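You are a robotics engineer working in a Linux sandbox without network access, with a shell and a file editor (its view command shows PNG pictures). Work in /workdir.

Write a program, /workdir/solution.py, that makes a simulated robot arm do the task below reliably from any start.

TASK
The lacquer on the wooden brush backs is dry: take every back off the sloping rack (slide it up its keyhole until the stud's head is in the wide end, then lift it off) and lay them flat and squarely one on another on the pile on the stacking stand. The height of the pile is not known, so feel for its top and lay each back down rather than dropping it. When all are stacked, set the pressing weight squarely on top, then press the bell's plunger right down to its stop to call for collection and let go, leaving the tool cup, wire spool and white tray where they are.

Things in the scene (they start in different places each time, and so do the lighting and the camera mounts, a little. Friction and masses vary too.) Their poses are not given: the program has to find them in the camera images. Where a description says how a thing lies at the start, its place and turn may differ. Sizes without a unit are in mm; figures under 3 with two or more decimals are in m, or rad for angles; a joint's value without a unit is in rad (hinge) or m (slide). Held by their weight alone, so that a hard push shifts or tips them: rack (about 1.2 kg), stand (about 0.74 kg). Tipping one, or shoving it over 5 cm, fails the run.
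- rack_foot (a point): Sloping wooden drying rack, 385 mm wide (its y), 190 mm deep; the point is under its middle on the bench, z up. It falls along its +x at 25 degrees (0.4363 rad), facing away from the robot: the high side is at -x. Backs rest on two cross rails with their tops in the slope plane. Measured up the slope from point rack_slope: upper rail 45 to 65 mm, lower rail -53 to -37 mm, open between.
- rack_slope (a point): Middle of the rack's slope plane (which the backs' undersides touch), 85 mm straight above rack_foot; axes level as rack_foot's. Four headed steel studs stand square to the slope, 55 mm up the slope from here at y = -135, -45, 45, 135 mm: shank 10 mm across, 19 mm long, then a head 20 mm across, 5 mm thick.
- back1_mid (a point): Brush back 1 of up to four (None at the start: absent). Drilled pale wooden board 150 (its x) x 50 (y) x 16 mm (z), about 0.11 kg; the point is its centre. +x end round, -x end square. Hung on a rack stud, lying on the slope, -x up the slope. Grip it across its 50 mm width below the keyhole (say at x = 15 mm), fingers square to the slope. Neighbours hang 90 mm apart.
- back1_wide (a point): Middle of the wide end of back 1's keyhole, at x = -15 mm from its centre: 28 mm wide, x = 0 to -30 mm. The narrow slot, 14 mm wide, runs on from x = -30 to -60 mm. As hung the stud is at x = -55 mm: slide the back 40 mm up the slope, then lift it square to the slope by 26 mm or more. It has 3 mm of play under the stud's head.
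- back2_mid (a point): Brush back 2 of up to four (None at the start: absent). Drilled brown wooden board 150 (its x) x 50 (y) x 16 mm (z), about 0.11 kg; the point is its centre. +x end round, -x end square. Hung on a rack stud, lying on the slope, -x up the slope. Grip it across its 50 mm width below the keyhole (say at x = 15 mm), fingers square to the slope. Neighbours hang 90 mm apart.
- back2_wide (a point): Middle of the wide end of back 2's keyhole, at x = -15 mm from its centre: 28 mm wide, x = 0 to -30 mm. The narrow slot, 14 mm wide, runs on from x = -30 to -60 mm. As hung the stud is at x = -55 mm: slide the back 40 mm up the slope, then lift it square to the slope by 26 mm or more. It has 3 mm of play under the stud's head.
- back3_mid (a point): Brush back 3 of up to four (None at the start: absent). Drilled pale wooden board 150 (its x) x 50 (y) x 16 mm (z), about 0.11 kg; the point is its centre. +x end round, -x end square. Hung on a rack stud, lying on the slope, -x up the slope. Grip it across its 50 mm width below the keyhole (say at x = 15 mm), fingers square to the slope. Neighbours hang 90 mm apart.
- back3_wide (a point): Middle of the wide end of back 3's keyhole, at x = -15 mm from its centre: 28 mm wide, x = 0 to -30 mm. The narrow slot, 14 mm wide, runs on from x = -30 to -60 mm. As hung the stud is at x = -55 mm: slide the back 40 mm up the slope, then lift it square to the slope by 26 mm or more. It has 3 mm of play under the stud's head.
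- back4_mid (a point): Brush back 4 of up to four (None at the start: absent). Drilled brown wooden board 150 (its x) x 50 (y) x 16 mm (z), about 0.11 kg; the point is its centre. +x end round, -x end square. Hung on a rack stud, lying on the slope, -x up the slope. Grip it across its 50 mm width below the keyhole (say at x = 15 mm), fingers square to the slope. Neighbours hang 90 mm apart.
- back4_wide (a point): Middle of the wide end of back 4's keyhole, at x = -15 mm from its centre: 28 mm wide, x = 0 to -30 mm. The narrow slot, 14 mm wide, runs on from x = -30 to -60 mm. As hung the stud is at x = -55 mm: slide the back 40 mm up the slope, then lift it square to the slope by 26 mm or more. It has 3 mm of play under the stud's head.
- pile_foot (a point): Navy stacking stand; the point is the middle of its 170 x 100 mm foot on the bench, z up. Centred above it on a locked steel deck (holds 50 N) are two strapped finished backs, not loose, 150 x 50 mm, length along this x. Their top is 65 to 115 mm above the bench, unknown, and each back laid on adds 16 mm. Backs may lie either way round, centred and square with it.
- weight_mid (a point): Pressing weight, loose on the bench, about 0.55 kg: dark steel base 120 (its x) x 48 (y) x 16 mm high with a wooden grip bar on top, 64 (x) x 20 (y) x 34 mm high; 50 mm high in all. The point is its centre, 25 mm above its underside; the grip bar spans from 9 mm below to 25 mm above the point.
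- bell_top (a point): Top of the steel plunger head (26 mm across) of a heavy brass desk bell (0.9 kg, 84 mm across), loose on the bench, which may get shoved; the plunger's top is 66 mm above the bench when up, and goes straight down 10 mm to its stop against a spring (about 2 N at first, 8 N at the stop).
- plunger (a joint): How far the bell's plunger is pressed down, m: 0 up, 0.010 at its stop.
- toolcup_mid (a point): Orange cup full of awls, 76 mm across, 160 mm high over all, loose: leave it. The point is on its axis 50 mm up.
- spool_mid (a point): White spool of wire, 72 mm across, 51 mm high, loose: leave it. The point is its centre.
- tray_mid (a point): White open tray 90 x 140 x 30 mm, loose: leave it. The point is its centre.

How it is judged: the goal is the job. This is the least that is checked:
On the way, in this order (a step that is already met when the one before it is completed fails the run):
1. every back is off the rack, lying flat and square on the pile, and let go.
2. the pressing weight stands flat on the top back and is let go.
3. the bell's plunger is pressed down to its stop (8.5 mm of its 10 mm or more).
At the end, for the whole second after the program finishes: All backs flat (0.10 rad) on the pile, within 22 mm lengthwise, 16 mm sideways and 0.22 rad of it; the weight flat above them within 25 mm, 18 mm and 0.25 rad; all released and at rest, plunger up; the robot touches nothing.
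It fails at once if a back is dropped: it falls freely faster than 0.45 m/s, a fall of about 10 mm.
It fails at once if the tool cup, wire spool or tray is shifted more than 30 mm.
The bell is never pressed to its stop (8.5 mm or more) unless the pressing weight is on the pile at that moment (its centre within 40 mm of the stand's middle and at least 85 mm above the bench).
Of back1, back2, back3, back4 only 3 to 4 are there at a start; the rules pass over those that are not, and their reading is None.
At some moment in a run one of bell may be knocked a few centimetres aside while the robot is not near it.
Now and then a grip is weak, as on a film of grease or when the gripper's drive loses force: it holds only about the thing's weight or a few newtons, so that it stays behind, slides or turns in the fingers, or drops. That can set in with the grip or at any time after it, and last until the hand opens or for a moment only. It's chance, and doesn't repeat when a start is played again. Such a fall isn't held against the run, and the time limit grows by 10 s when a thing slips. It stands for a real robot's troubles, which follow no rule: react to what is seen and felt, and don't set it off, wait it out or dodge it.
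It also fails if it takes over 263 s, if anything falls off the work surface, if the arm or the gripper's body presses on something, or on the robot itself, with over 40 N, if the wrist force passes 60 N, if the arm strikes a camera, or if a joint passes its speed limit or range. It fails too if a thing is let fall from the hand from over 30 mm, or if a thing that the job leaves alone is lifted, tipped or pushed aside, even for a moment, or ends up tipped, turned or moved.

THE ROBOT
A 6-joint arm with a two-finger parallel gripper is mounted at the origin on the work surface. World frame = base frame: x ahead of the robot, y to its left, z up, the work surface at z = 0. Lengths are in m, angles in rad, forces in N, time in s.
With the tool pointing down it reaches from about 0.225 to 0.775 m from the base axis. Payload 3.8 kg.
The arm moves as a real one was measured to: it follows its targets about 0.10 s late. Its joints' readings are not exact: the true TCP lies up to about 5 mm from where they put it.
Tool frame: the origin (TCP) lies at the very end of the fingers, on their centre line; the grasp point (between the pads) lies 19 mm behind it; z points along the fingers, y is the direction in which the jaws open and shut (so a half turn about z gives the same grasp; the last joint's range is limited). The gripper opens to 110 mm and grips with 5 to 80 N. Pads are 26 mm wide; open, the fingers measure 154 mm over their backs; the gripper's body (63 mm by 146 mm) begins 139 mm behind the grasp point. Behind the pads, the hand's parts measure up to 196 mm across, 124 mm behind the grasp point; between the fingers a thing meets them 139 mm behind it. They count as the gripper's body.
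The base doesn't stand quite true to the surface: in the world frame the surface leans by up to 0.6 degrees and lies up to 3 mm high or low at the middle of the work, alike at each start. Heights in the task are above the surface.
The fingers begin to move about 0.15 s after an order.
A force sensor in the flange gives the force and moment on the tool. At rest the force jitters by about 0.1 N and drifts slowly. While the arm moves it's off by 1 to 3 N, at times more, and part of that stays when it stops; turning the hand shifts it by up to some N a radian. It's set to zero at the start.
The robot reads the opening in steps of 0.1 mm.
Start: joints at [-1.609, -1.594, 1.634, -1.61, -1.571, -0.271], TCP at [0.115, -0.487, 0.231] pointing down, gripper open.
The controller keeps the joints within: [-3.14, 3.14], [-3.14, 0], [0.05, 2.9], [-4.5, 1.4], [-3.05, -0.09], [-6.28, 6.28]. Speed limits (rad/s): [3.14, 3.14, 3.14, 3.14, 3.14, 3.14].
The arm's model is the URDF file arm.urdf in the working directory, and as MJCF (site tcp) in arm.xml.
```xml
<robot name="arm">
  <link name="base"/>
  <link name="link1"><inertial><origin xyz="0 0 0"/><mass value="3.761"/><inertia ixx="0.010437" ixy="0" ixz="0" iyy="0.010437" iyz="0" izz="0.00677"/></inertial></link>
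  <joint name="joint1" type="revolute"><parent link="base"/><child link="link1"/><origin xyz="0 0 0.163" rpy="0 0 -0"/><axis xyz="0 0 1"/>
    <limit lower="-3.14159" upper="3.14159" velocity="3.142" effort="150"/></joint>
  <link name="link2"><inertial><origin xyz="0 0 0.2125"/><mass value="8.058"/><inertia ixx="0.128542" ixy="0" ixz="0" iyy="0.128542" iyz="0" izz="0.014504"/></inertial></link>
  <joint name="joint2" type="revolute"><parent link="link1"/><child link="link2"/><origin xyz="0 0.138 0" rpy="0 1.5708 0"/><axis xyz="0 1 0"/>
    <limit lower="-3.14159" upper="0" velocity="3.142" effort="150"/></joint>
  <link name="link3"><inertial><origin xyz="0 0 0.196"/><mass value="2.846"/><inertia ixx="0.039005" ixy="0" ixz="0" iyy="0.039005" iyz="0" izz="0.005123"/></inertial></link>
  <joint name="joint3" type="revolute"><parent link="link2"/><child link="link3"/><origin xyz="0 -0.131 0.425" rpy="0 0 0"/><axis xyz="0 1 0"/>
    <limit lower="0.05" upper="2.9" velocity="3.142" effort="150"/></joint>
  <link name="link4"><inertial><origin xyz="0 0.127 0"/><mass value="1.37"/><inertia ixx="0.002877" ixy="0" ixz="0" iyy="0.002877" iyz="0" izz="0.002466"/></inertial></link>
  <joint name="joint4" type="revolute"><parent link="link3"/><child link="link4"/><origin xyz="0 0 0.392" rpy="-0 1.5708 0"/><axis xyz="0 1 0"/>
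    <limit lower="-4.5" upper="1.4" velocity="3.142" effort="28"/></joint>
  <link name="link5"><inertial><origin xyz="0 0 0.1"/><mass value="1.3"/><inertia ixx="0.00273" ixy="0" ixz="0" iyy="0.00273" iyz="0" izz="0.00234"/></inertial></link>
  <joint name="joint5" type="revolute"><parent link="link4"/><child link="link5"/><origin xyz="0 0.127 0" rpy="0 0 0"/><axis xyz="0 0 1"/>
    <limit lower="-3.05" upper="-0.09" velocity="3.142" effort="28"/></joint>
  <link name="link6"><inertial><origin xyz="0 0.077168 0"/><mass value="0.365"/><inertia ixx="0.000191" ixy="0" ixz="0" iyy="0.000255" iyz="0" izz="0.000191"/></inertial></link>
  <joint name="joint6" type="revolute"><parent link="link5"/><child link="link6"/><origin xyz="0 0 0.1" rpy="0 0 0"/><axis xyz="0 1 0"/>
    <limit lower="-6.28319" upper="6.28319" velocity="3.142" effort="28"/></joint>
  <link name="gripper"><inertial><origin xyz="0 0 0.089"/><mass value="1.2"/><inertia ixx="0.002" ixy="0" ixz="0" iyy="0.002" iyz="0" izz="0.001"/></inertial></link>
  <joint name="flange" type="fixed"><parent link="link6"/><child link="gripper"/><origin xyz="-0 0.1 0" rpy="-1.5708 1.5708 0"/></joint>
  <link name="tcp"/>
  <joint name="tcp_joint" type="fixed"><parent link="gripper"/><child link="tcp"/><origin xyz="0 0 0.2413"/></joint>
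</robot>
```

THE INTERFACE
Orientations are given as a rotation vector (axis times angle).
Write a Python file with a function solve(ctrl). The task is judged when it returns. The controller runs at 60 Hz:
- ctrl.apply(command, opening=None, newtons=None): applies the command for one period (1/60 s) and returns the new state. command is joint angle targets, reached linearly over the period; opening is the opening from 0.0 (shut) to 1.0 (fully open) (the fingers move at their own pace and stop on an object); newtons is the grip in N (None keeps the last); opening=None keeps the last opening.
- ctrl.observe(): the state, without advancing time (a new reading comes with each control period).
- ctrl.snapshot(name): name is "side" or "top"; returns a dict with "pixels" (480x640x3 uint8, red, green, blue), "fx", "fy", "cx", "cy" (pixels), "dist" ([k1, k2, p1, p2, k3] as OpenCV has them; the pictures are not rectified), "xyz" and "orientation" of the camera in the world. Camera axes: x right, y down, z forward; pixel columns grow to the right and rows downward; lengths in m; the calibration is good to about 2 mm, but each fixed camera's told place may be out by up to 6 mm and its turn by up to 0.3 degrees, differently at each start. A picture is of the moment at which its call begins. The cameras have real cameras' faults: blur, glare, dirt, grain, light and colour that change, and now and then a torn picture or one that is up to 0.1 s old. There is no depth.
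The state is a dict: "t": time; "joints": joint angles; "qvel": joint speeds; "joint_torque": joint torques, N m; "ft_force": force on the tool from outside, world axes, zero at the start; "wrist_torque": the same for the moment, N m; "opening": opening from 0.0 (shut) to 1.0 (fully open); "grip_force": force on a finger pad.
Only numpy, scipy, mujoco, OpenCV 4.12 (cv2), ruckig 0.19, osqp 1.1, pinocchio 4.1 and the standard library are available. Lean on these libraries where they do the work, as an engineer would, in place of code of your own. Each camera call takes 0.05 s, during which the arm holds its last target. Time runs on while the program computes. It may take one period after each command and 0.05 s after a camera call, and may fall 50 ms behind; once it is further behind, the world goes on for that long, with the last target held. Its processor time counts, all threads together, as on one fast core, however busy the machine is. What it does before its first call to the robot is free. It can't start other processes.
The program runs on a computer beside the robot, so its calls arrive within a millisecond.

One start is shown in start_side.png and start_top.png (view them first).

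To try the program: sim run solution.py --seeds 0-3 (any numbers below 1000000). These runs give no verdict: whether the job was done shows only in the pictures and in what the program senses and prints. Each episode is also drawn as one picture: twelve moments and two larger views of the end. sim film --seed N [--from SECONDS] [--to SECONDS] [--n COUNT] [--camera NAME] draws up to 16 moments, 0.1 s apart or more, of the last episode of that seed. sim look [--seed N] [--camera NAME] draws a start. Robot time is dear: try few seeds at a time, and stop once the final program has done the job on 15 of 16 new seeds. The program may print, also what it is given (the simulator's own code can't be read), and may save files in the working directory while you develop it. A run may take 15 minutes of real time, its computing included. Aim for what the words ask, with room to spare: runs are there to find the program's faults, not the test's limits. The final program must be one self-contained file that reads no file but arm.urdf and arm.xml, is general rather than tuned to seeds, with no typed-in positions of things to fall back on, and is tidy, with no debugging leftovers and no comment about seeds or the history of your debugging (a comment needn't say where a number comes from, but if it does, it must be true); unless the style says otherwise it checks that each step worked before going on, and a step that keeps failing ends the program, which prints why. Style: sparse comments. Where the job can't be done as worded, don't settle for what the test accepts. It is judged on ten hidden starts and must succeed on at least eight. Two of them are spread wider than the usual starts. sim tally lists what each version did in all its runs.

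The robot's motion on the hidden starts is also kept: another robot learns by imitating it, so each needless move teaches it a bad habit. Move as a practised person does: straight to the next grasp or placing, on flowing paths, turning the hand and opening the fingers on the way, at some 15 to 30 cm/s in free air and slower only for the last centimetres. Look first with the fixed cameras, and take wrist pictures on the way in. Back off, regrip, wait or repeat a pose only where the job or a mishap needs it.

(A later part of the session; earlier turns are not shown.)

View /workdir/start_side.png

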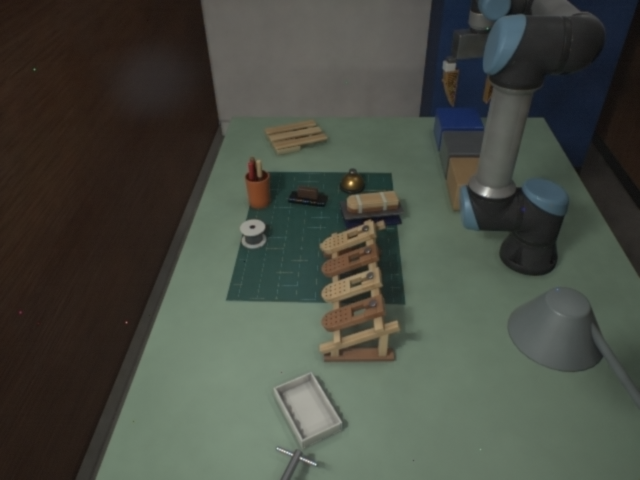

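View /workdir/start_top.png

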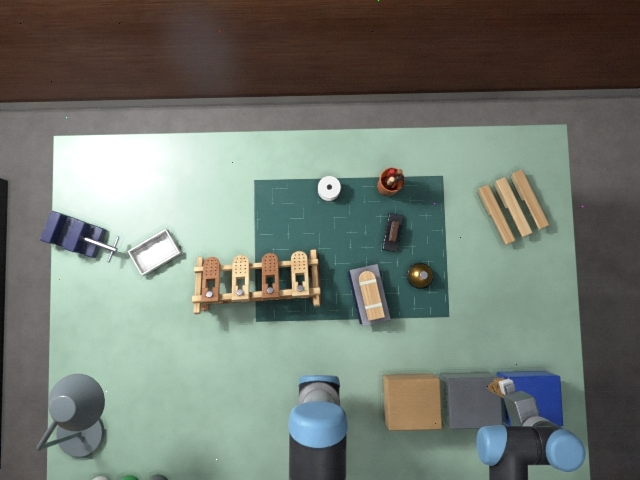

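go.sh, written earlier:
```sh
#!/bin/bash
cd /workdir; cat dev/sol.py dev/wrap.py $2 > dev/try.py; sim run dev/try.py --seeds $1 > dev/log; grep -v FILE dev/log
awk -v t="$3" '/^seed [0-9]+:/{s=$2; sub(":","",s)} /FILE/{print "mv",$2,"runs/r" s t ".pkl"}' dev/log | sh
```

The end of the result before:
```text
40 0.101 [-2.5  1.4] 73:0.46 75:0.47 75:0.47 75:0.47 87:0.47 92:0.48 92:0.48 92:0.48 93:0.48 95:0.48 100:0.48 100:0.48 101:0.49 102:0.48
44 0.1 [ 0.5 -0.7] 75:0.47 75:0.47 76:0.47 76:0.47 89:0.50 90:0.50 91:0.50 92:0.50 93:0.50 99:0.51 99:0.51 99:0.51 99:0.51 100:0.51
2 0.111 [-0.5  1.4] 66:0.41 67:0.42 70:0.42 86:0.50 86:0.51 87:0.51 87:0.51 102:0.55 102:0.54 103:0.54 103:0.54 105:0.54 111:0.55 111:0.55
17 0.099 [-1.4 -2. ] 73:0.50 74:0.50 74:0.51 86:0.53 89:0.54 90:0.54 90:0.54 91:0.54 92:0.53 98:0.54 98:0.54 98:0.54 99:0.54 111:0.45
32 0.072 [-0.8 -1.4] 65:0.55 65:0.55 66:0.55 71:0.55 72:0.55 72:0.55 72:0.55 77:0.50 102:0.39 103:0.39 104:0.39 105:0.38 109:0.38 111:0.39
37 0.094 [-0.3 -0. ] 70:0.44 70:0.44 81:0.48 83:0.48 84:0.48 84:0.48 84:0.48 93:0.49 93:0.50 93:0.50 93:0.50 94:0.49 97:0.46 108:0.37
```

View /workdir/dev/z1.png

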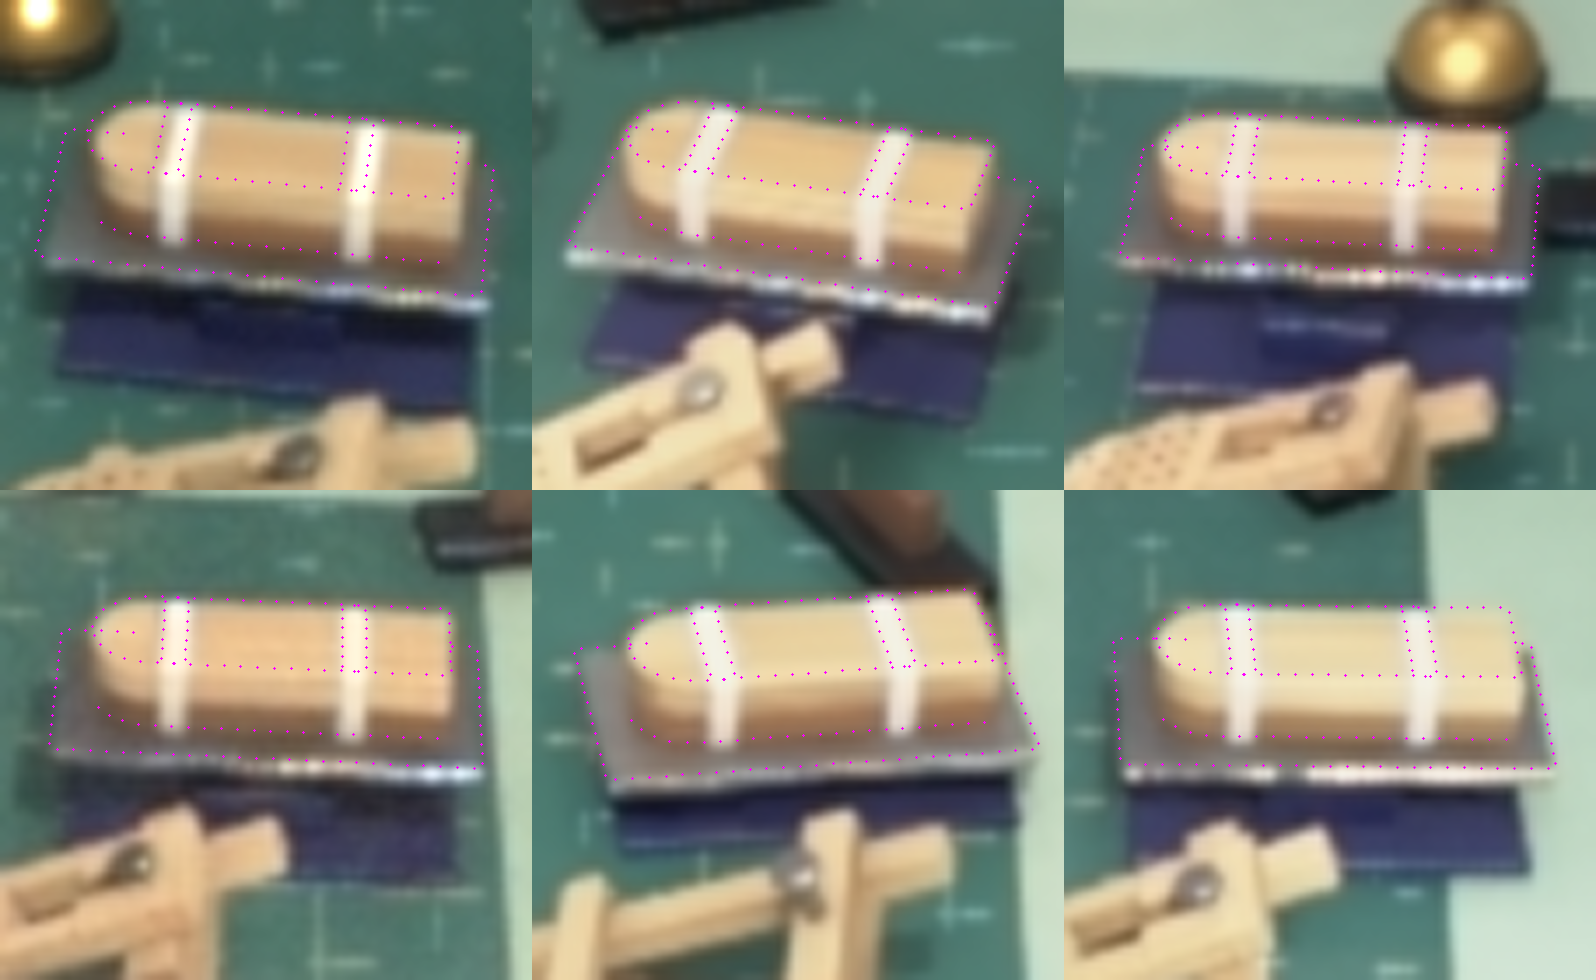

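```bash
cd /workdir; PYTHONPATH=dev python3 - <<'E'
from ed import Ed
e=Ed()
e.span("    deck = rectangle","    for x in (-0.035",'''    shape.rim(BACK_OUTLINE, -BACK_THICK, -1.0)
    shape.prism(rectangle(-0.09, 0.09, -0.045, 0.045), -0.038, -2 * BACK_THICK)
''')
e.rep('''        frame.prism(rectangle(-0.095, 0.09''','''        for x, top in ((-0.06, 0.09), (0.055, 0.035)):
            feet.block(rectangle(x - 0.009, x + 0.009, y - 0.008, y + 0.008), 0, top)
        frame.prism(rectangle(-0.095, 0.09''')
e.rep('''        stack = Shape().block(BACK_CORE, -BACK_THICK, self.laid * BACK_THICK)
''','''        bench = -self.pile[2, 3]
        stack = Shape().block(BACK_CORE, -BACK_THICK, self.laid * BACK_THICK)
        stack.block(rectangle(-0.085, 0.085, -0.05, 0.05), bench, bench + 0.012)
''')
e.span("    def find_strays","    @staticmethod",'''    def find_strays(self, views, arm_boxes):
        """Account for every back after a mishap: on the pile, on its stud or fallen."""
        self.rack = fit(rack_shape(self.slots), self.rack, views, PLANAR, arm_boxes, (1.5, 1, 1))
        taken = self.total - len(self.slots)
        tops = {count: self.top_back(count, views, arm_boxes)
                for count in range(max(self.laid - 1, 0), min(self.laid + 1, taken) + 1)}
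        print("   tops", {k: round(v[0], 2) for k, v in tops.items()})  # DEV
        self.laid = max(tops, key=lambda count: tops[count][0] - 0.04 * (count < self.laid))
        screens = self.screens() + arm_boxes
        strays = []
        if self.laid < taken:
            seats = [self.hung(slot) @ pose(x) for slot in range(4) if slot not in self.slots
                     for x in np.arange(-0.048, 0.001, 0.012)]
            score, T = best_fit(BACK, seats, views, PLANAR, screens)
            # Flat on the rails is likelier than any other pose that fits as well.
            found = [(score + 0.04, T)] + self.fallen(views, screens)
            print("   found", [(round(float(s), 2), *T[:3, 3].round(3).tolist(), T[:3, 2].round(2).tolist()) for s, T in found])  # DEV
            for score, T in sorted(found, key=lambda pair: -pair[0]):
                if score > SEEN + 0.08 and all(np.linalg.norm((T - other)[:2, 3]) > 0.06 for other in strays):
                    strays.append(T)
            if not strays:
                raise Mishap("a back is nowhere to be seen")
        self.strays = strays[:taken - self.laid]
        top = tops[self.laid][1]
        if self.laid and not self.is_square(top @ pose(z=BACK_THICK)):
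            self.strays.insert(0, top)
            self.laid -= 1

''')
e.span("    @staticmethod","    def fallen",'''    def top_back(self, count, views, screens):
        """Likeness and pose of the pile's top, supposing that `count` backs lie on it."""
        if count == 0:
            return likeness(PILE, self.pile, views, screens) - 0.05, self.pile
        top = self.pile @ pose(z=(count - 1) * BACK_THICK)
        places = product((-0.018, 0, 0.018), (-0.012, 0, 0.012), (0, np.pi))
        guesses = [top @ pose(x, y, 0, yaw) for x, y, yaw in places]
        guesses += candidates(BACK, views[0], top[2, 3], BACK_THICK, ALL_ROUND, 2, within(top, 0.05))
        # Placed by the top view alone, so that the side view is left to judge the height.
        _, T = best_fit(BACK, guesses, views[:1], PLANAR, screens)
        T = fit(BACK, T, views, PLANAR, screens, (1,))
        return likeness(BACK, T, views, screens), T

''')
e.rep("(pose(), 0.2, 1.0))","(self.pile, 0.03, 0.025))")
e.rep("np.arange(0, 2 * np.pi, 0.13), 6, allowed","ALL_ROUND, 6, allowed")
e.rep("SEEN = ","ALL_ROUND = np.arange(0, 2 * np.pi, 0.13)\nSEEN = ")
e.rep('''            for T, done in self.path(legs, 0.35):
''','''            for period, (T, done) in enumerate(self.path(legs, 0.35)):
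''')
e.rep('''                load = self.load * max(course[2], 0)
''','''                load = self.load * max(course[2], 0)
                if period < 18 and course[2] > 0:
                    continue  # the force of the contact being left is still fading
''')
e.rep('''        self.arm.shift((self.arm.target @ pose(z=-0.004), SLOW))
        self.arm.wait(0.2)
''','')
e.span("    def reach(","            if np.linalg.norm((arm.target - grasp)",'''    def reach(self, grasp, width, height, care=0.02):
        """Bring the open hand to a grasp, slowly over the last `care` metres."""
        arm = self.arm
        arm.width = width
        if not arm.move(*self.over(grasp, height, care + 0.02), (grasp @ pose(z=-care), NEAR), (grasp, 2 * SLOW)):
''')
e.span("    def pick_up","    def lay(",'''    def pick_up(self, back, height):
        """Grip a fallen back where there is room for the hand. Returns the same as unhook."""
        arm, scene = self.arm, self.scene
        obstacles = scene.screens() + WEIGHT.boxes_at(scene.weight) + BELL.boxes_at(scene.bell)
        hand = hand_shape(BACK_OPEN).points

        def clash(points, *shifts):
            swept = [points + shift for a, b in zip((0 * UP, *shifts), shifts) for shift in np.linspace(a, b, 9)]
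            return np.maximum(intrusion(np.concatenate(swept), obstacles) - 0.001, 0).sum()

        def awkwardness(held):
            tool = back @ held
            return (10 * clash(transform(tool, hand), -0.06 * tool[:3, 2]) + 8 * abs(held[0, 3] - GRIP_X)
                    + 3 + tool[2, 2] + 2 * held[2, 2] + 2 * (not arm.at_ease(tool)))

        holds = [hold_on_back(x, lean) for x, lean in product(GRIP_X + np.arange(-5, 4) * 0.013, np.linspace(-0.6, 0.6, 5))]
        held = min((relative(back, least_turn(DOWN, [back @ H, back @ H @ HALF_TURN])) for H in holds), key=awkwardness)
        print("   pick", held[:3, 3].round(3), held[:3, 2].round(2), round(awkwardness(held), 2))  # DEV
        if awkwardness(held) > 4:
            raise Failure("a back has fallen where the hand cannot get at it")
        # From under a rail or the deck it has to be drawn out before it can be lifted.
        both = np.r_[transform(back, BACK.points), transform(back @ held, hand)]
        draws = [np.r_[xy, 0.003] for radius in (0, 0.012, 0.025, 0.05, 0.08, 0.12)
                 for xy in arc(0, 0, radius, heading(back), heading(back) + 2 * np.pi, 8)]
        draw = min(draws, key=lambda d: clash(both, d, d + 0.06 * UP, d + 0.12 * UP) + 0.3 * np.linalg.norm(d))
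        print("   draw", draw.round(3))  # DEV
        self.reach(self.aim(back @ held), BACK_OPEN, height, max(0.1 - back[2, 3], 0.02))
        drawn = moved(arm.grip(BACK_WIDTH, 20.0, 1.5), draw + 0.008 * unit(draw * [1, 1, 0]))
        return held, [(drawn, 2 * SLOW), (at_height(drawn, max(drawn[2, 3] + 0.02, 0.14)), 0.1)]

''')
e.rep('''        self.note_height(felt)
''','''        if slot is not None:
            self.note_height(felt)
''')
e.rep('''        if not self.pile_sure:
            scene.pile = along''','''        if not self.pile_sure:
            scene.pile = along''')
e.save()
w=open('dev/wrap.py').read().replace("[],looks)","[],looks if len(looks)<11 else looks[:7]+looks[-2:])");open('dev/wrap.py','w').write(w)
E
python3 dev/ph.py; cat > dev/rec.py <<'E'
from all import *
class A:
    def observe(s): return load(0)['state']
for a in sys.argv[1:]:
    n,i=a.split(':');Ls=pickle.load(open(f'runs/r{n}.pkl','rb'))[2];L=Ls[int(i)]
    job=Job(A());sc=job.scene;vars(sc).update(L['scene']);sc.total=survey(int(re.findall(r'\d+',n)[0]))[0].total
    job.arm.joints=job.arm.inverse(pose(.4,-.1,.2)@DOWN)
    V=lambda L:[View(L['shots'][k::2],sc.shifts[c]) for k,c in enumerate(('top','side'))]
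    sc.first_views=V(Ls[0]);print(a,'laid',sc.laid);t=time.process_time()
    def stop(*a): raise Failure('ok')
    job.reach=stop
    try:
        sc.find_strays(V(L),L['boxes'])
        if sc.strays: print('   stud',sc.stud_through(sc.strays[0])); job.pick_up(sc.strays[0],.2)
    except (Failure,Mishap) as e: print('  ',e)
    print('   -> laid',sc.laid,'%.1fs'%(time.process_time()-t))
E
OMP_NUM_THREADS=1 python3 dev/rec.py 32:2 30:1 9:2 9:4 9:6 9:8 40h:2 41h:3 42h:1 43h:2 44h:2
```

```text
40 0.098 [-2.5  1.4] 68:0.42 73:0.45 74:0.45 75:0.45 76:0.46 94:0.47 96:0.49 96:0.49 97:0.49 97:0.49 98:0.49 99:0.49 99:0.49 104:0.44
44 0.098 [ 0.5 -0.7] 72:0.43 74:0.44 75:0.44 76:0.44 89:0.48 94:0.50 94:0.50 95:0.51 95:0.51 96:0.51 97:0.51 98:0.51 98:0.50 102:0.47
2 0.108 [-0.5  1.4] 66:0.41 67:0.41 68:0.42 84:0.47 86:0.48 86:0.48 87:0.49 101:0.52 106:0.55 106:0.55 107:0.55 107:0.55 108:0.55 109:0.55
17 0.097 [-1.4 -2. ] 71:0.47 72:0.48 73:0.48 74:0.48 91:0.53 94:0.54 94:0.54 94:0.54 94:0.54 96:0.55 96:0.55 97:0.54 103:0.48 106:0.46
32 0.07 [-0.8 -1.4] 67:0.55 67:0.55 68:0.55 69:0.55 70:0.55 72:0.53 76:0.49 78:0.47 93:0.38 104:0.36 106:0.36 109:0.36 110:0.36 110:0.36
37 0.092 [-0.3 -0. ] 67:0.42 69:0.42 73:0.43 85:0.47 89:0.49 89:0.49 90:0.49 91:0.50 91:0.50 92:0.50 92:0.50 94:0.48 99:0.40 105:0.37
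32:2 laid 1
   tops {0: np.float64(0.4), 1: np.float64(0.53), 2: np.float64(0.36)}
   found [(0.48, 0.499, 0.297, 0.086, [0.42, -0.03, 0.91])]
   square? [-0.5 -3.5  0. ] 0.014
   stud 2
   pick [0.009 0.    0.004] [ 0.  0. -1.] 0.09
   draw [0.    0.    0.003]
   ok
   -> laid 1 2.0s
30:1 laid 0
   tops {0: np.float64(0.43), 1: np.float64(0.55)}
   square? [-0.8  0.   0. ] -0.002
   -> laid 1 0.4s
9:2 laid 0
   tops {0: np.float64(0.31), 1: np.float64(0.28)}
   found [(0.22, 0.646, -0.014, 0.096, [0.42, 0.04, 0.91])]
   a back is nowhere to be seen
   -> laid 0 0.9s
9:4 laid 1
   tops {0: np.float64(0.35), 1: np.float64(0.42), 2: np.float64(0.47)}
   square? [-2.3 -6.8 -0. ] -0.016
   -> laid 2 0.8s
9:6 laid 2
   tops {1: np.float64(0.33), 2: np.float64(0.35), 3: np.float64(0.36)}
   square? [-1.5 -4.7  0. ] -0.003
   -> laid 3 1.2s
9:8 laid 3
   tops {2: np.float64(0.47), 3: np.float64(0.47), 4: np.float64(0.48)}
   square? [-0.8 -5.7  0. ] -0.009
   -> laid 4 1.2s
40h:2 laid 1
   tops {0: np.float64(0.39), 1: np.float64(0.43), 2: np.float64(0.43)}
   square? [0.7 2.  0. ] 0.001
   -> laid 2 0.8s
41h:3 laid 2
   tops {1: np.float64(0.49), 2: np.float64(0.54), 3: np.float64(0.41)}
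   found [(0.25, 0.477, -0.023, 0.098, [0.42, 0.05, 0.91]), (0.53, 0.436, 0.039, -0.0, [0.0, 0.0, 1.0]), (0.21, 0.402, 0.115, -0.0, [0.0, 0.0, 1.0])]
   square? [-1.9 -1.   0. ] 0.005
   stud None
   pick [0.009 0.    0.004] [ 0.  0. -1.] 0.03
   draw [-0.08  -0.003  0.003]
   ok
   -> laid 2 2.7s
42h:1 laid 0
   tops {0: np.float64(0.46), 1: np.float64(0.33)}
   found [(0.24, 0.646, 0.015, 0.095, [0.42, 0.03, 0.91]), (0.6, 0.612, -0.128, 0.012, [-0.08, 0.32, 0.95])]
   stud None
   pick [ 0.048 -0.     0.007] [-0.3   0.   -0.96] 0.91
   draw [-0.002  0.012  0.003]
   ok
   -> laid 0 1.8s
43h:2 laid 1
   tops {0: np.float64(0.39), 1: np.float64(0.48), 2: np.float64(0.37)}
   found [(0.32, 0.481, -0.108, 0.097, [0.42, 0.05, 0.91]), (0.52, 0.501, -0.061, 0.0, [0.0, 0.0, 1.0]), (0.3, 0.499, 0.012, 0.0, [0.0, 0.0, 1.0])]
   square? [-0.8 -2.8  0. ] -0.0
   stud None
   pick [ 0.048 -0.     0.007] [-0.3   0.   -0.96] 0.55
   draw [0.091 0.079 0.003]
   ok
   -> laid 1 2.3s
44h:2 laid 1
   tops {0: np.float64(0.36), 1: np.float64(0.47), 2: np.float64(0.29)}
   found [(0.23, 0.602, 0.099, 0.095, [0.42, 0.07, 0.91]), (0.49, 0.596, 0.057, 0.104, [0.53, 0.12, 0.84]), (0.24, 0.623, 0.111, 0.084, [0.59, -0.36, 0.73])]
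   square? [-2.3  2.9  0. ] -0.01
   stud None
   pick [0.009 0.    0.007] [ 0.3   0.   -0.96] 0.13
   draw [0.    0.    0.003]
   ok
   -> laid 1 2.3s
```

```bash
cd /workdir; PYTHONPATH=dev python3 - <<'E'
from ed import Ed
e=Ed()
e.span("        taken = self.total - len(self.slots)\n","        top = tops[self.laid][1]",'''        screens = self.screens() + arm_boxes
        seats = [self.hung(slot) @ pose(x) for slot in range(4) if slot not in self.slots
                 for x in np.arange(-0.048, 0.001, 0.012)]
        score, T = best_fit(BACK, seats, views, PLANAR, screens)
        # Flat on the rails is likelier than any other pose that fits as well.
        found = [(score + 0.04, T)] + self.fallen(views, screens)
        print("   found", [(round(float(s), 2), *T[:3, 3].round(3).tolist(), T[:3, 2].round(2).tolist()) for s, T in found])  # DEV
        strays, evidence = [], []
        for score, T in sorted(found, key=lambda pair: -pair[0]):
            if score > SEEN + 0.06 and all(np.linalg.norm((T - other)[:2, 3]) > 0.08 for other in strays):
                strays.append(T)
                evidence.append(score - SEEN - 0.12)
        evidence += [-0.12] * self.total
        # Backs not on the pile must be somewhere else, so both sightings are weighed together.
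        taken = self.total - len(self.slots)
        tops = {count: self.top_back(count, views, arm_boxes)
                for count in range(max(self.laid - 1, 0), min(self.laid + 1, taken) + 1)}
        print("   tops", {k: round(float(v[0]), 2) for k, v in tops.items()})  # DEV
        self.laid = max(tops, key=lambda n: tops[n][0] + sum(evidence[:taken - n]) - 0.08 * (n < self.laid))
        self.strays = strays[:taken - self.laid]
        if self.laid < taken and not strays:
            raise Mishap("a back is nowhere to be seen")
''')
e.span("    for side, (z0, z1, thick)","\n\n\nclass Arm",'''    for side in (-1, 1):
        depths = np.linspace(0, 0.143, 14)
        sections = [rectangle(-0.013, 0.013, *sorted(side * (width / 2 + np.array([0, thick]))))
                    for thick in np.minimum(0.004 + 0.48 * depths, 0.043)]
        for section, depth in zip(sections, depths):
            shape.rim(section, -depth)
        shape.block(sections[2], -0.04, 0).block(sections[-1], -0.143, -0.04)
    return shape''')
e.rep("each wedge of a finger as a stack of blocks","with its wedge-shaped fingers")
e.rep("    return feet.add(frame","    feet.block(rectangle(-0.07, -0.055, -0.178, 0.178), 0.022, 0.04)\n    return feet.add(frame")
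e.rep("self.learn(UP, error, 0.003)","self.learn(UP, error, 0.004)")
e.save()
E
dev/go.sh 40-44 dev/hook.py h | grep -v 'jolt.*pace 0.0[012]\|learn\|laid \[\|printed\|drawn\|^    weight\|^    bell'
```

```text
seed 40: ran (58.56 s, 4.11 s of it while the program computed)
  peaks (forces smoothed over 0.04 s; joint_speed as a share of its limit): {'wrist_N': 15.42, 'joint_speed': 0.45}
       PLAN (np.int64(1), 0.8715590244137699)
       lay err -11.7 True
    Back 1 of 4 is on the pile
    Mishap: it slipped out of the fingers
       t=17.5 [ 0.527 -0.08   0.14 ]
       found [(0.2, 0.527, 0.141, 0.091, [0.42, -0.07, 0.91]), (0.52, 0.501, 0.035, 0.0, [0.0, 0.0, 1.0]), (0.25, 0.54, 0.079, 0.0, [0.0, 0.0, 1.0]), (0.26, 0.498, 0.072, 0.0, [0.0, 0.0, 1.0])]
       tops {0: 0.38, 1: 0.43, 2: 0.43}
       square? [2.1 0.4 0. ] -0.001
       pick [0.009 0.    0.007] [ 0.3   0.   -0.96] 0.13
       draw [0.    0.    0.003]
       soft t=29.78 [0.4 0.2 0.9]
       lay err 2.0 True
    Back 2 of 4 is on the pile
       lay err 0.0 True
    Back 3 of 4 is on the pile
       lay err -0.8 True
    Back 4 of 4 is on the pile
       lay err 4.3 True
    The weight is on the pile
       bell depth 12.8 spring 6.5
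    The bell has been rung
seed 41: stopped at 46.99 s: the arm or the gripper's body pressed on something with over 40 N (46.99 s, 10.7 s of it while the program computed)
  peaks (forces smoothed over 0.04 s; joint_speed as a share of its limit): {'wrist_N': 51.62, 'joint_speed': 0.66}
       PLAN (np.int64(2), 0.18122595738041358)
       lay err -3.6 True
    Back 1 of 3 is on the pile
       lay err 0.2 True
    Back 2 of 3 is on the pile
    Mishap: it slipped out of the fingers
       t=22.5 [ 0.458 -0.015  0.176]
       found [(0.28, 0.478, -0.025, 0.097, [0.42, 0.05, 0.91]), (0.36, 0.507, 0.019, -0.0, [0.0, 0.0, 1.0])]
       tops {1: 0.49, 2: 0.55, 3: 0.41}
       square? [-1.9 -0.9  0. ] 0.003
       pick [-0.004  0.     0.007] [ 0.3   0.   -0.96] 0.92
       draw [0.043 0.026 0.003]
    Mishap: it slipped out of the fingers
       t=31.9 [0.507 0.014 0.008]
       found [(0.18, 0.46, -0.031, 0.106, [0.42, 0.05, 0.91]), (0.38, 0.4, 0.286, 0.037, [0.43, -0.7, 0.57]), (0.28, 0.36, 0.274, -0.0, [0.0, 0.0, 1.0]), (0.37, 0.383, 0.159, 0.028, [-0.84, -0.25, 0.48]), (0.33, 0.402, 0.064, 0.079, [-0.43, -0.21, 0.88])]
       tops {1: 0.49, 2: 0.55, 3: 0.42}
       square? [-2.  -0.9  0. ] 0.005
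       pick [-0.056 -0.     0.007] [ 0.3   0.   -0.96] 0.98
       draw [-0.063 -0.102  0.003]
       jolt t=39.80 pace 0.181 [-0.7  3.7 13.4]
    Mishap: the fingers met something on the way in
       t=39.8 [0.367 0.21  0.139]
       found [(0.19, 0.461, -0.031, 0.105, [0.42, 0.04, 0.91]), (0.31, 0.378, 0.07, 0.023, [-0.29, -0.28, 0.91]), (0.32, 0.352, 0.27, 0.054, [0.45, -0.68, 0.58]), (0.33, 0.404, 0.062, 0.084, [-0.45, -0.11, 0.89]), (0.38, 0.398, 0.286, 0.037, [0.43, -0.71, 0.56]), (0.38, 0.383, 0.159, 0.027, [-0.85, -0.25, 0.47])]
       tops {1: 0.49, 2: 0.54, 3: 0.41}
       square? [-1.8 -0.8  0. ] 0.006
       pick [-0.03  -0.     0.007] [ 0.3  -0.   -0.96] 0.84
       draw [0.    0.    0.003]
seed 42: ran (66.88 s, 7.42 s of it while the program computed)
  peaks (forces smoothed over 0.04 s; joint_speed as a share of its limit): {'wrist_N': 13.28, 'joint_speed': 0.58}
       PLAN (np.int64(0), 0.18841483427875183)
    Mishap: it slipped out of the fingers
       t=7.9 [0.655 0.019 0.132]
       found [(0.57, 0.667, 0.017, 0.085, [0.42, 0.03, 0.91])]
       tops {0: 0.48, 1: 0.33}
    Mishap: it slipped out of the fingers
       t=15.6 [ 0.623 -0.147  0.169]
       found [(0.24, 0.646, 0.015, 0.095, [0.42, 0.03, 0.91]), (0.58, 0.625, -0.123, 0.011, [-0.08, 0.28, 0.96])]
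       tops {0: 0.47, 1: 0.33}
       pick [0.048 0.    0.007] [-0.3   0.   -0.96] 1.34
       draw [0.117 0.025 0.003]
       jolt t=22.46 pace 0.060 [0.6 0.1 0.1]
       jolt t=22.96 pace 0.060 [ 1.  -1.9  2.5]
       jolt t=23.38 pace 0.051 [-0.   1.4  1.5]
       jolt t=23.79 pace 0.051 [ 0.1 -0.   0.9]
       jolt t=24.19 pace 0.048 [-0.7  0.7  0.6]
       jolt t=24.61 pace 0.051 [-0.1 -1.6 -1.3]
       jolt t=25.09 pace 0.059 [-0.2 -0.7 -0.8]
       jolt t=25.49 pace 0.048 [0.6 1.2 1.3]
       jolt t=25.93 pace 0.055 [ 0.1 -0.6  0.5]
       jolt t=26.34 pace 0.051 [0.2 0.5 0.8]
       jolt t=26.76 pace 0.051 [0.6 0.  1. ]
       jolt t=27.18 pace 0.051 [-0.6 -0.3 -0.1]
       jolt t=27.59 pace 0.051 [ 0.  -0.2  1.1]
       jolt t=28.02 pace 0.055 [0.4 0.6 1. ]
       jolt t=28.44 pace 0.051 [ 0.  -0.7  0.6]
       jolt t=28.86 pace 0.051 [-0.5 -0.4  0.3]
       jolt t=29.26 pace 0.048 [-0.   1.2  0.6]
       jolt t=29.68 pace 0.051 [ 1.  -0.7  0.1]
       jolt t=30.09 pace 0.051 [-0.2  0.   0.8]
       jolt t=30.51 pace 0.051 [-0.4  0.3  0.3]
       jolt t=30.93 pace 0.051 [0.7 0.1 0.4]
       jolt t=31.32 pace 0.048 [-0.1 -0.4 -0.5]
    Mishap: the fingers met something on the way in
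       t=31.3 [ 0.678 -0.111  0.032]
       found [(0.23, 0.64, 0.017, 0.097, [0.42, 0.03, 0.91]), (0.59, 0.622, -0.122, 0.011, [-0.07, 0.29, 0.96])]
       tops {0: 0.37, 1: 0.33}
       pick [0.048 0.    0.007] [-0.3   0.   -0.96] 1.4
       draw [0.118 0.024 0.003]
       jolt t=38.91 pace 0.060 [ 1.3 -1.2  2.2]
       jolt t=39.33 pace 0.051 [0.5 0.9 1.1]
       jolt t=39.76 pace 0.055 [0.2 0.2 0.9]
       jolt t=40.17 pace 0.051 [-0.3  0.7  0.7]
       jolt t=40.59 pace 0.051 [ 0.2 -0.3 -0. ]
       jolt t=40.99 pace 0.048 [-0.5  0.4  0.6]
       jolt t=41.39 pace 0.048 [ 0.4 -0.2 -0.3]
       jolt t=41.79 pace 0.048 [ 0.2 -0.1  0.5]
       jolt t=42.21 pace 0.051 [0.1 0.3 1.7]
       jolt t=42.62 pace 0.051 [-0.1 -1.  -2. ]
       jolt t=43.08 pace 0.057 [ 0.3 -1.1 -0.8]
       jolt t=43.48 pace 0.048 [0.2 1.2 1. ]
       jolt t=43.89 pace 0.051 [-0.1  0.3 -0.1]
       jolt t=44.31 pace 0.051 [0.4 0.3 1.1]
       jolt t=44.73 pace 0.051 [ 0.4 -1.4  0.8]
       jolt t=45.12 pace 0.048 [-0.6  1.   0.9]
       jolt t=45.54 pace 0.051 [ 0.4 -0.3  0.1]
       jolt t=45.96 pace 0.051 [ 0.  -0.5 -0.2]
       jolt t=46.36 pace 0.048 [-0.2  0.2  1.3]
       jolt t=46.77 pace 0.051 [0.6 0.4 0. ]
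       jolt t=47.17 pace 0.048 [-0.2 -0.2  0.5]
       jolt t=47.59 pace 0.051 [-0.6 -0.4  0.5]
       jolt t=48.01 pace 0.051 [0.5 0.2 0.4]
       jolt t=48.42 pace 0.051 [-0.2 -0.2  0.1]
       jolt t=48.83 pace 0.048 [ 0.2 -0.1  0.8]
    Mishap: the fingers met something on the way in
       t=48.8 [ 0.678 -0.109  0.035]
       found [(0.23, 0.64, 0.017, 0.097, [0.42, 0.03, 0.91]), (0.59, 0.622, -0.122, 0.011, [-0.07, 0.28, 0.96])]
       tops {0: 0.36, 1: 0.34}
       pick [0.048 0.    0.007] [-0.3   0.   -0.96] 1.36
       draw [0.118 0.024 0.003]
       jolt t=55.68 pace 0.060 [ 1.6 -1.   0.7]
       jolt t=56.12 pace 0.055 [0.1 0.  1.7]
       jolt t=56.53 pace 0.051 [0.1 0.3 0.3]
       jolt t=56.95 pace 0.051 [-0.2  0.4  1.3]
       jolt t=57.35 pace 0.048 [-0.8 -0.3  0.1]
       jolt t=57.75 pace 0.048 [0.3 0.4 0.8]
       jolt t=58.15 pace 0.048 [ 0.7 -0.1 -0.5]
       jolt t=58.57 pace 0.051 [-0.7 -1.9 -2.3]
       jolt t=58.98 pace 0.051 [0.1 0.3 0.6]
       jolt t=59.38 pace 0.048 [-0.4  1.1  0.3]
       jolt t=59.82 pace 0.055 [ 1.4 -0.5  1.1]
       jolt t=60.23 pace 0.051 [-0.5  0.6  1.1]
       jolt t=60.67 pace 0.055 [ 0.7 -0.2  0.2]
       jolt t=61.08 pace 0.051 [-0.1 -0.3  0.7]
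       jolt t=61.50 pace 0.051 [-0.1 -0.   0.5]
       jolt t=61.90 pace 0.048 [0.2 0.2 0.5]
       jolt t=62.32 pace 0.051 [0.3 0.1 0.8]
       jolt t=62.73 pace 0.051 [-0.3 -0.2 -0. ]
       jolt t=63.13 pace 0.048 [0.1 0.3 0.5]
       jolt t=63.55 pace 0.051 [0.2 0.2 0.6]
       jolt t=63.97 pace 0.051 [-0.4 -0.7  0.7]
       jolt t=64.37 pace 0.048 [-0.3 -0.2 -0.1]
       jolt t=64.78 pace 0.051 [ 0.2 -0.   0.4]
       jolt t=65.18 pace 0.048 [ 0.5  0.4 -0.2]
       jolt t=65.58 pace 0.048 [-0.3 -0.2  0.7]
    Stopped: 5 mishaps in a row, the last: the fingers met something on the way in
seed 43: ran (46.7 s, 12.57 s of it while the program computed)
  peaks (forces smoothed over 0.04 s; joint_speed as a share of its limit): {'wrist_N': 10.55, 'joint_speed': 0.5}
       PLAN (np.int64(1), 0.1758336414261501)
       soft t=9.46 [-0.5 -0.3  0.2]
       lay err -3.0 True
    Back 1 of 3 is on the pile
    Mishap: it slipped out of the fingers
       t=14.6 [ 0.464 -0.18   0.168]
       found [(0.34, 0.504, -0.103, 0.087, [0.42, 0.05, 0.91]), (0.54, 0.504, -0.051, 0.0, [0.0, 0.0, 1.0])]
       tops {0: 0.38, 1: 0.49, 2: 0.35}
       square? [-0.9 -1.6  0. ] -0.002
       pick [0.009 0.    0.004] [ 0.  0. -1.] 1.9
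       draw [0.12  0.01  0.003]
       jolt t=21.85 pace 0.060 [3.3 0.  1.6]
       jolt t=22.28 pace 0.055 [ 0.3 -0.1  1.8]
       jolt t=22.70 pace 0.051 [-0.7  0.7  2.8]
    Mishap: the fingers met something on the way in
       t=22.7 [ 0.507 -0.041  0.083]
       found [(0.34, 0.504, -0.103, 0.086, [0.42, 0.05, 0.91]), (0.54, 0.504, -0.051, 0.0, [0.0, 0.0, 1.0]), (0.4, 0.461, -0.086, 0.053, [-0.22, -0.58, 0.79])]
       tops {0: 0.38, 1: 0.52, 2: 0.37}
       square? [-1.  -1.6  0. ] -0.002
       pick [ 0.009 -0.     0.004] [ 0.  0. -1.] 1.84
       draw [0.12  0.01  0.003]
       jolt t=29.75 pace 0.060 [-0.1  0.5  0.4]
       jolt t=30.18 pace 0.055 [1.5 0.4 2.1]
       jolt t=30.62 pace 0.055 [0.3 0.1 2.3]
       jolt t=31.07 pace 0.057 [0.3 0.8 2.5]
    Mishap: the fingers met something on the way in
       t=31.1 [ 0.508 -0.041  0.079]
       found [(0.33, 0.503, -0.104, 0.086, [0.42, 0.05, 0.91]), (0.55, 0.504, -0.051, 0.0, [0.0, 0.0, 1.0]), (0.34, 0.446, -0.053, 0.168, [0.42, -0.43, 0.8]), (0.34, 0.496, 0.022, 0.0, [0.0, 0.0, 1.0])]
       tops {0: 0.38, 1: 0.52, 2: 0.37}
       square? [-1.  -1.6  0. ] -0.002
       pick [ 0.009 -0.     0.004] [ 0.  0. -1.] 1.66
       draw [0.119 0.012 0.003]
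       jolt t=38.35 pace 0.060 [2.4 0.4 2.5]
    Mishap: the fingers met something on the way in
       t=38.4 [ 0.506 -0.041  0.083]
       found [(0.33, 0.503, -0.103, 0.086, [0.42, 0.05, 0.91]), (0.55, 0.504, -0.052, 0.0, [0.0, 0.0, 1.0]), (0.36, 0.444, -0.023, 0.156, [0.34, -0.54, 0.77])]
       tops {0: 0.38, 1: 0.52, 2: 0.37}
       square? [-0.9 -1.6  0. ] -0.002
       pick [ 0.009 -0.     0.004] [ 0.  0. -1.] 1.52
       draw [0.119 0.012 0.003]
       jolt t=45.33 pace 0.060 [3.  0.5 2.9]
    Stopped: 5 mishaps in a row, the last: the fingers met something on the way in
seed 44: ran (45.41 s, 10.36 s of it while the program computed)
  peaks (forces smoothed over 0.04 s; joint_speed as a share of its limit): {'wrist_N': 15.74, 'joint_speed': 0.46}
       PLAN (np.int64(1), 0.3646056121586747)
       lay err -4.5 True
    Back 1 of 4 is on the pile
    Mishap: it slipped out of the fingers
       t=16.4 [ 0.573 -0.023  0.169]
       found [(0.19, 0.594, 0.094, 0.099, [0.42, 0.07, 0.91]), (0.51, 0.602, 0.01, 0.025, [0.27, -0.04, 0.96]), (0.26, 0.542, -0.014, 0.066, [-0.16, -0.58, 0.8])]
       tops {0: 0.36, 1: 0.44, 2: 0.27}
       square? [-1.8  2.5  0. ] -0.01
       pick [ 0.009 -0.     0.003] [ 0.  0. -1.] 0.94
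       draw [ 0.074 -0.031  0.003]
       jolt t=23.01 pace 0.060 [ 0.9 -3.2  3.3]
    Mishap: the fingers met something on the way in
       t=23.0 [0.623 0.014 0.065]
       found [(0.2, 0.594, 0.094, 0.099, [0.42, 0.07, 0.91]), (0.48, 0.609, 0.009, -0.0, [0.0, 0.0, 1.0]), (0.47, 0.571, 0.124, 0.063, [-0.89, -0.27, 0.37]), (0.26, 0.543, -0.015, 0.066, [-0.16, -0.57, 0.8])]
       tops {0: 0.39, 1: 0.48, 2: 0.3}
       square? [-1.8  2.5  0. ] -0.008
       pick [ 0.009 -0.     0.007] [-0.3   0.   -0.96] 1.61
       draw [ 0.111 -0.045  0.003]
       jolt t=30.43 pace 0.060 [1.1 0.5 7.3]
    Mishap: the fingers met something on the way in
       t=30.4 [0.637 0.023 0.071]
       found [(0.2, 0.593, 0.094, 0.1, [0.42, 0.07, 0.91]), (0.48, 0.609, 0.009, -0.0, [0.0, 0.0, 1.0]), (0.27, 0.543, -0.015, 0.066, [-0.17, -0.57, 0.8])]
       tops {0: 0.37, 1: 0.45, 2: 0.28}
       square? [-1.9  2.5  0. ] -0.009
       pick [0.009 0.    0.007] [-0.3   0.   -0.96] 1.6
       draw [ 0.111 -0.045  0.003]
       jolt t=37.10 pace 0.060 [0.8 1.3 8.5]
    Mishap: the fingers met something on the way in
       t=37.1 [0.637 0.023 0.071]
       found [(0.21, 0.594, 0.094, 0.099, [0.42, 0.07, 0.91]), (0.48, 0.609, 0.009, -0.0, [0.0, 0.0, 1.0]), (0.47, 0.571, 0.125, 0.063, [-0.89, -0.28, 0.37]), (0.27, 0.543, -0.014, 0.066, [-0.16, -0.57, 0.8])]
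       tops {0: 0.39, 1: 0.48, 2: 0.31}
       square? [-1.9  2.5  0. ] -0.008
       pick [0.009 0.    0.007] [-0.3   0.   -0.96] 1.61
       draw [ 0.111 -0.045  0.003]
       jolt t=44.11 pace 0.060 [0.3 1.8 3.8]
    Stopped: 5 mishaps in a row, the last: the fingers met something on the way in
5 run
```

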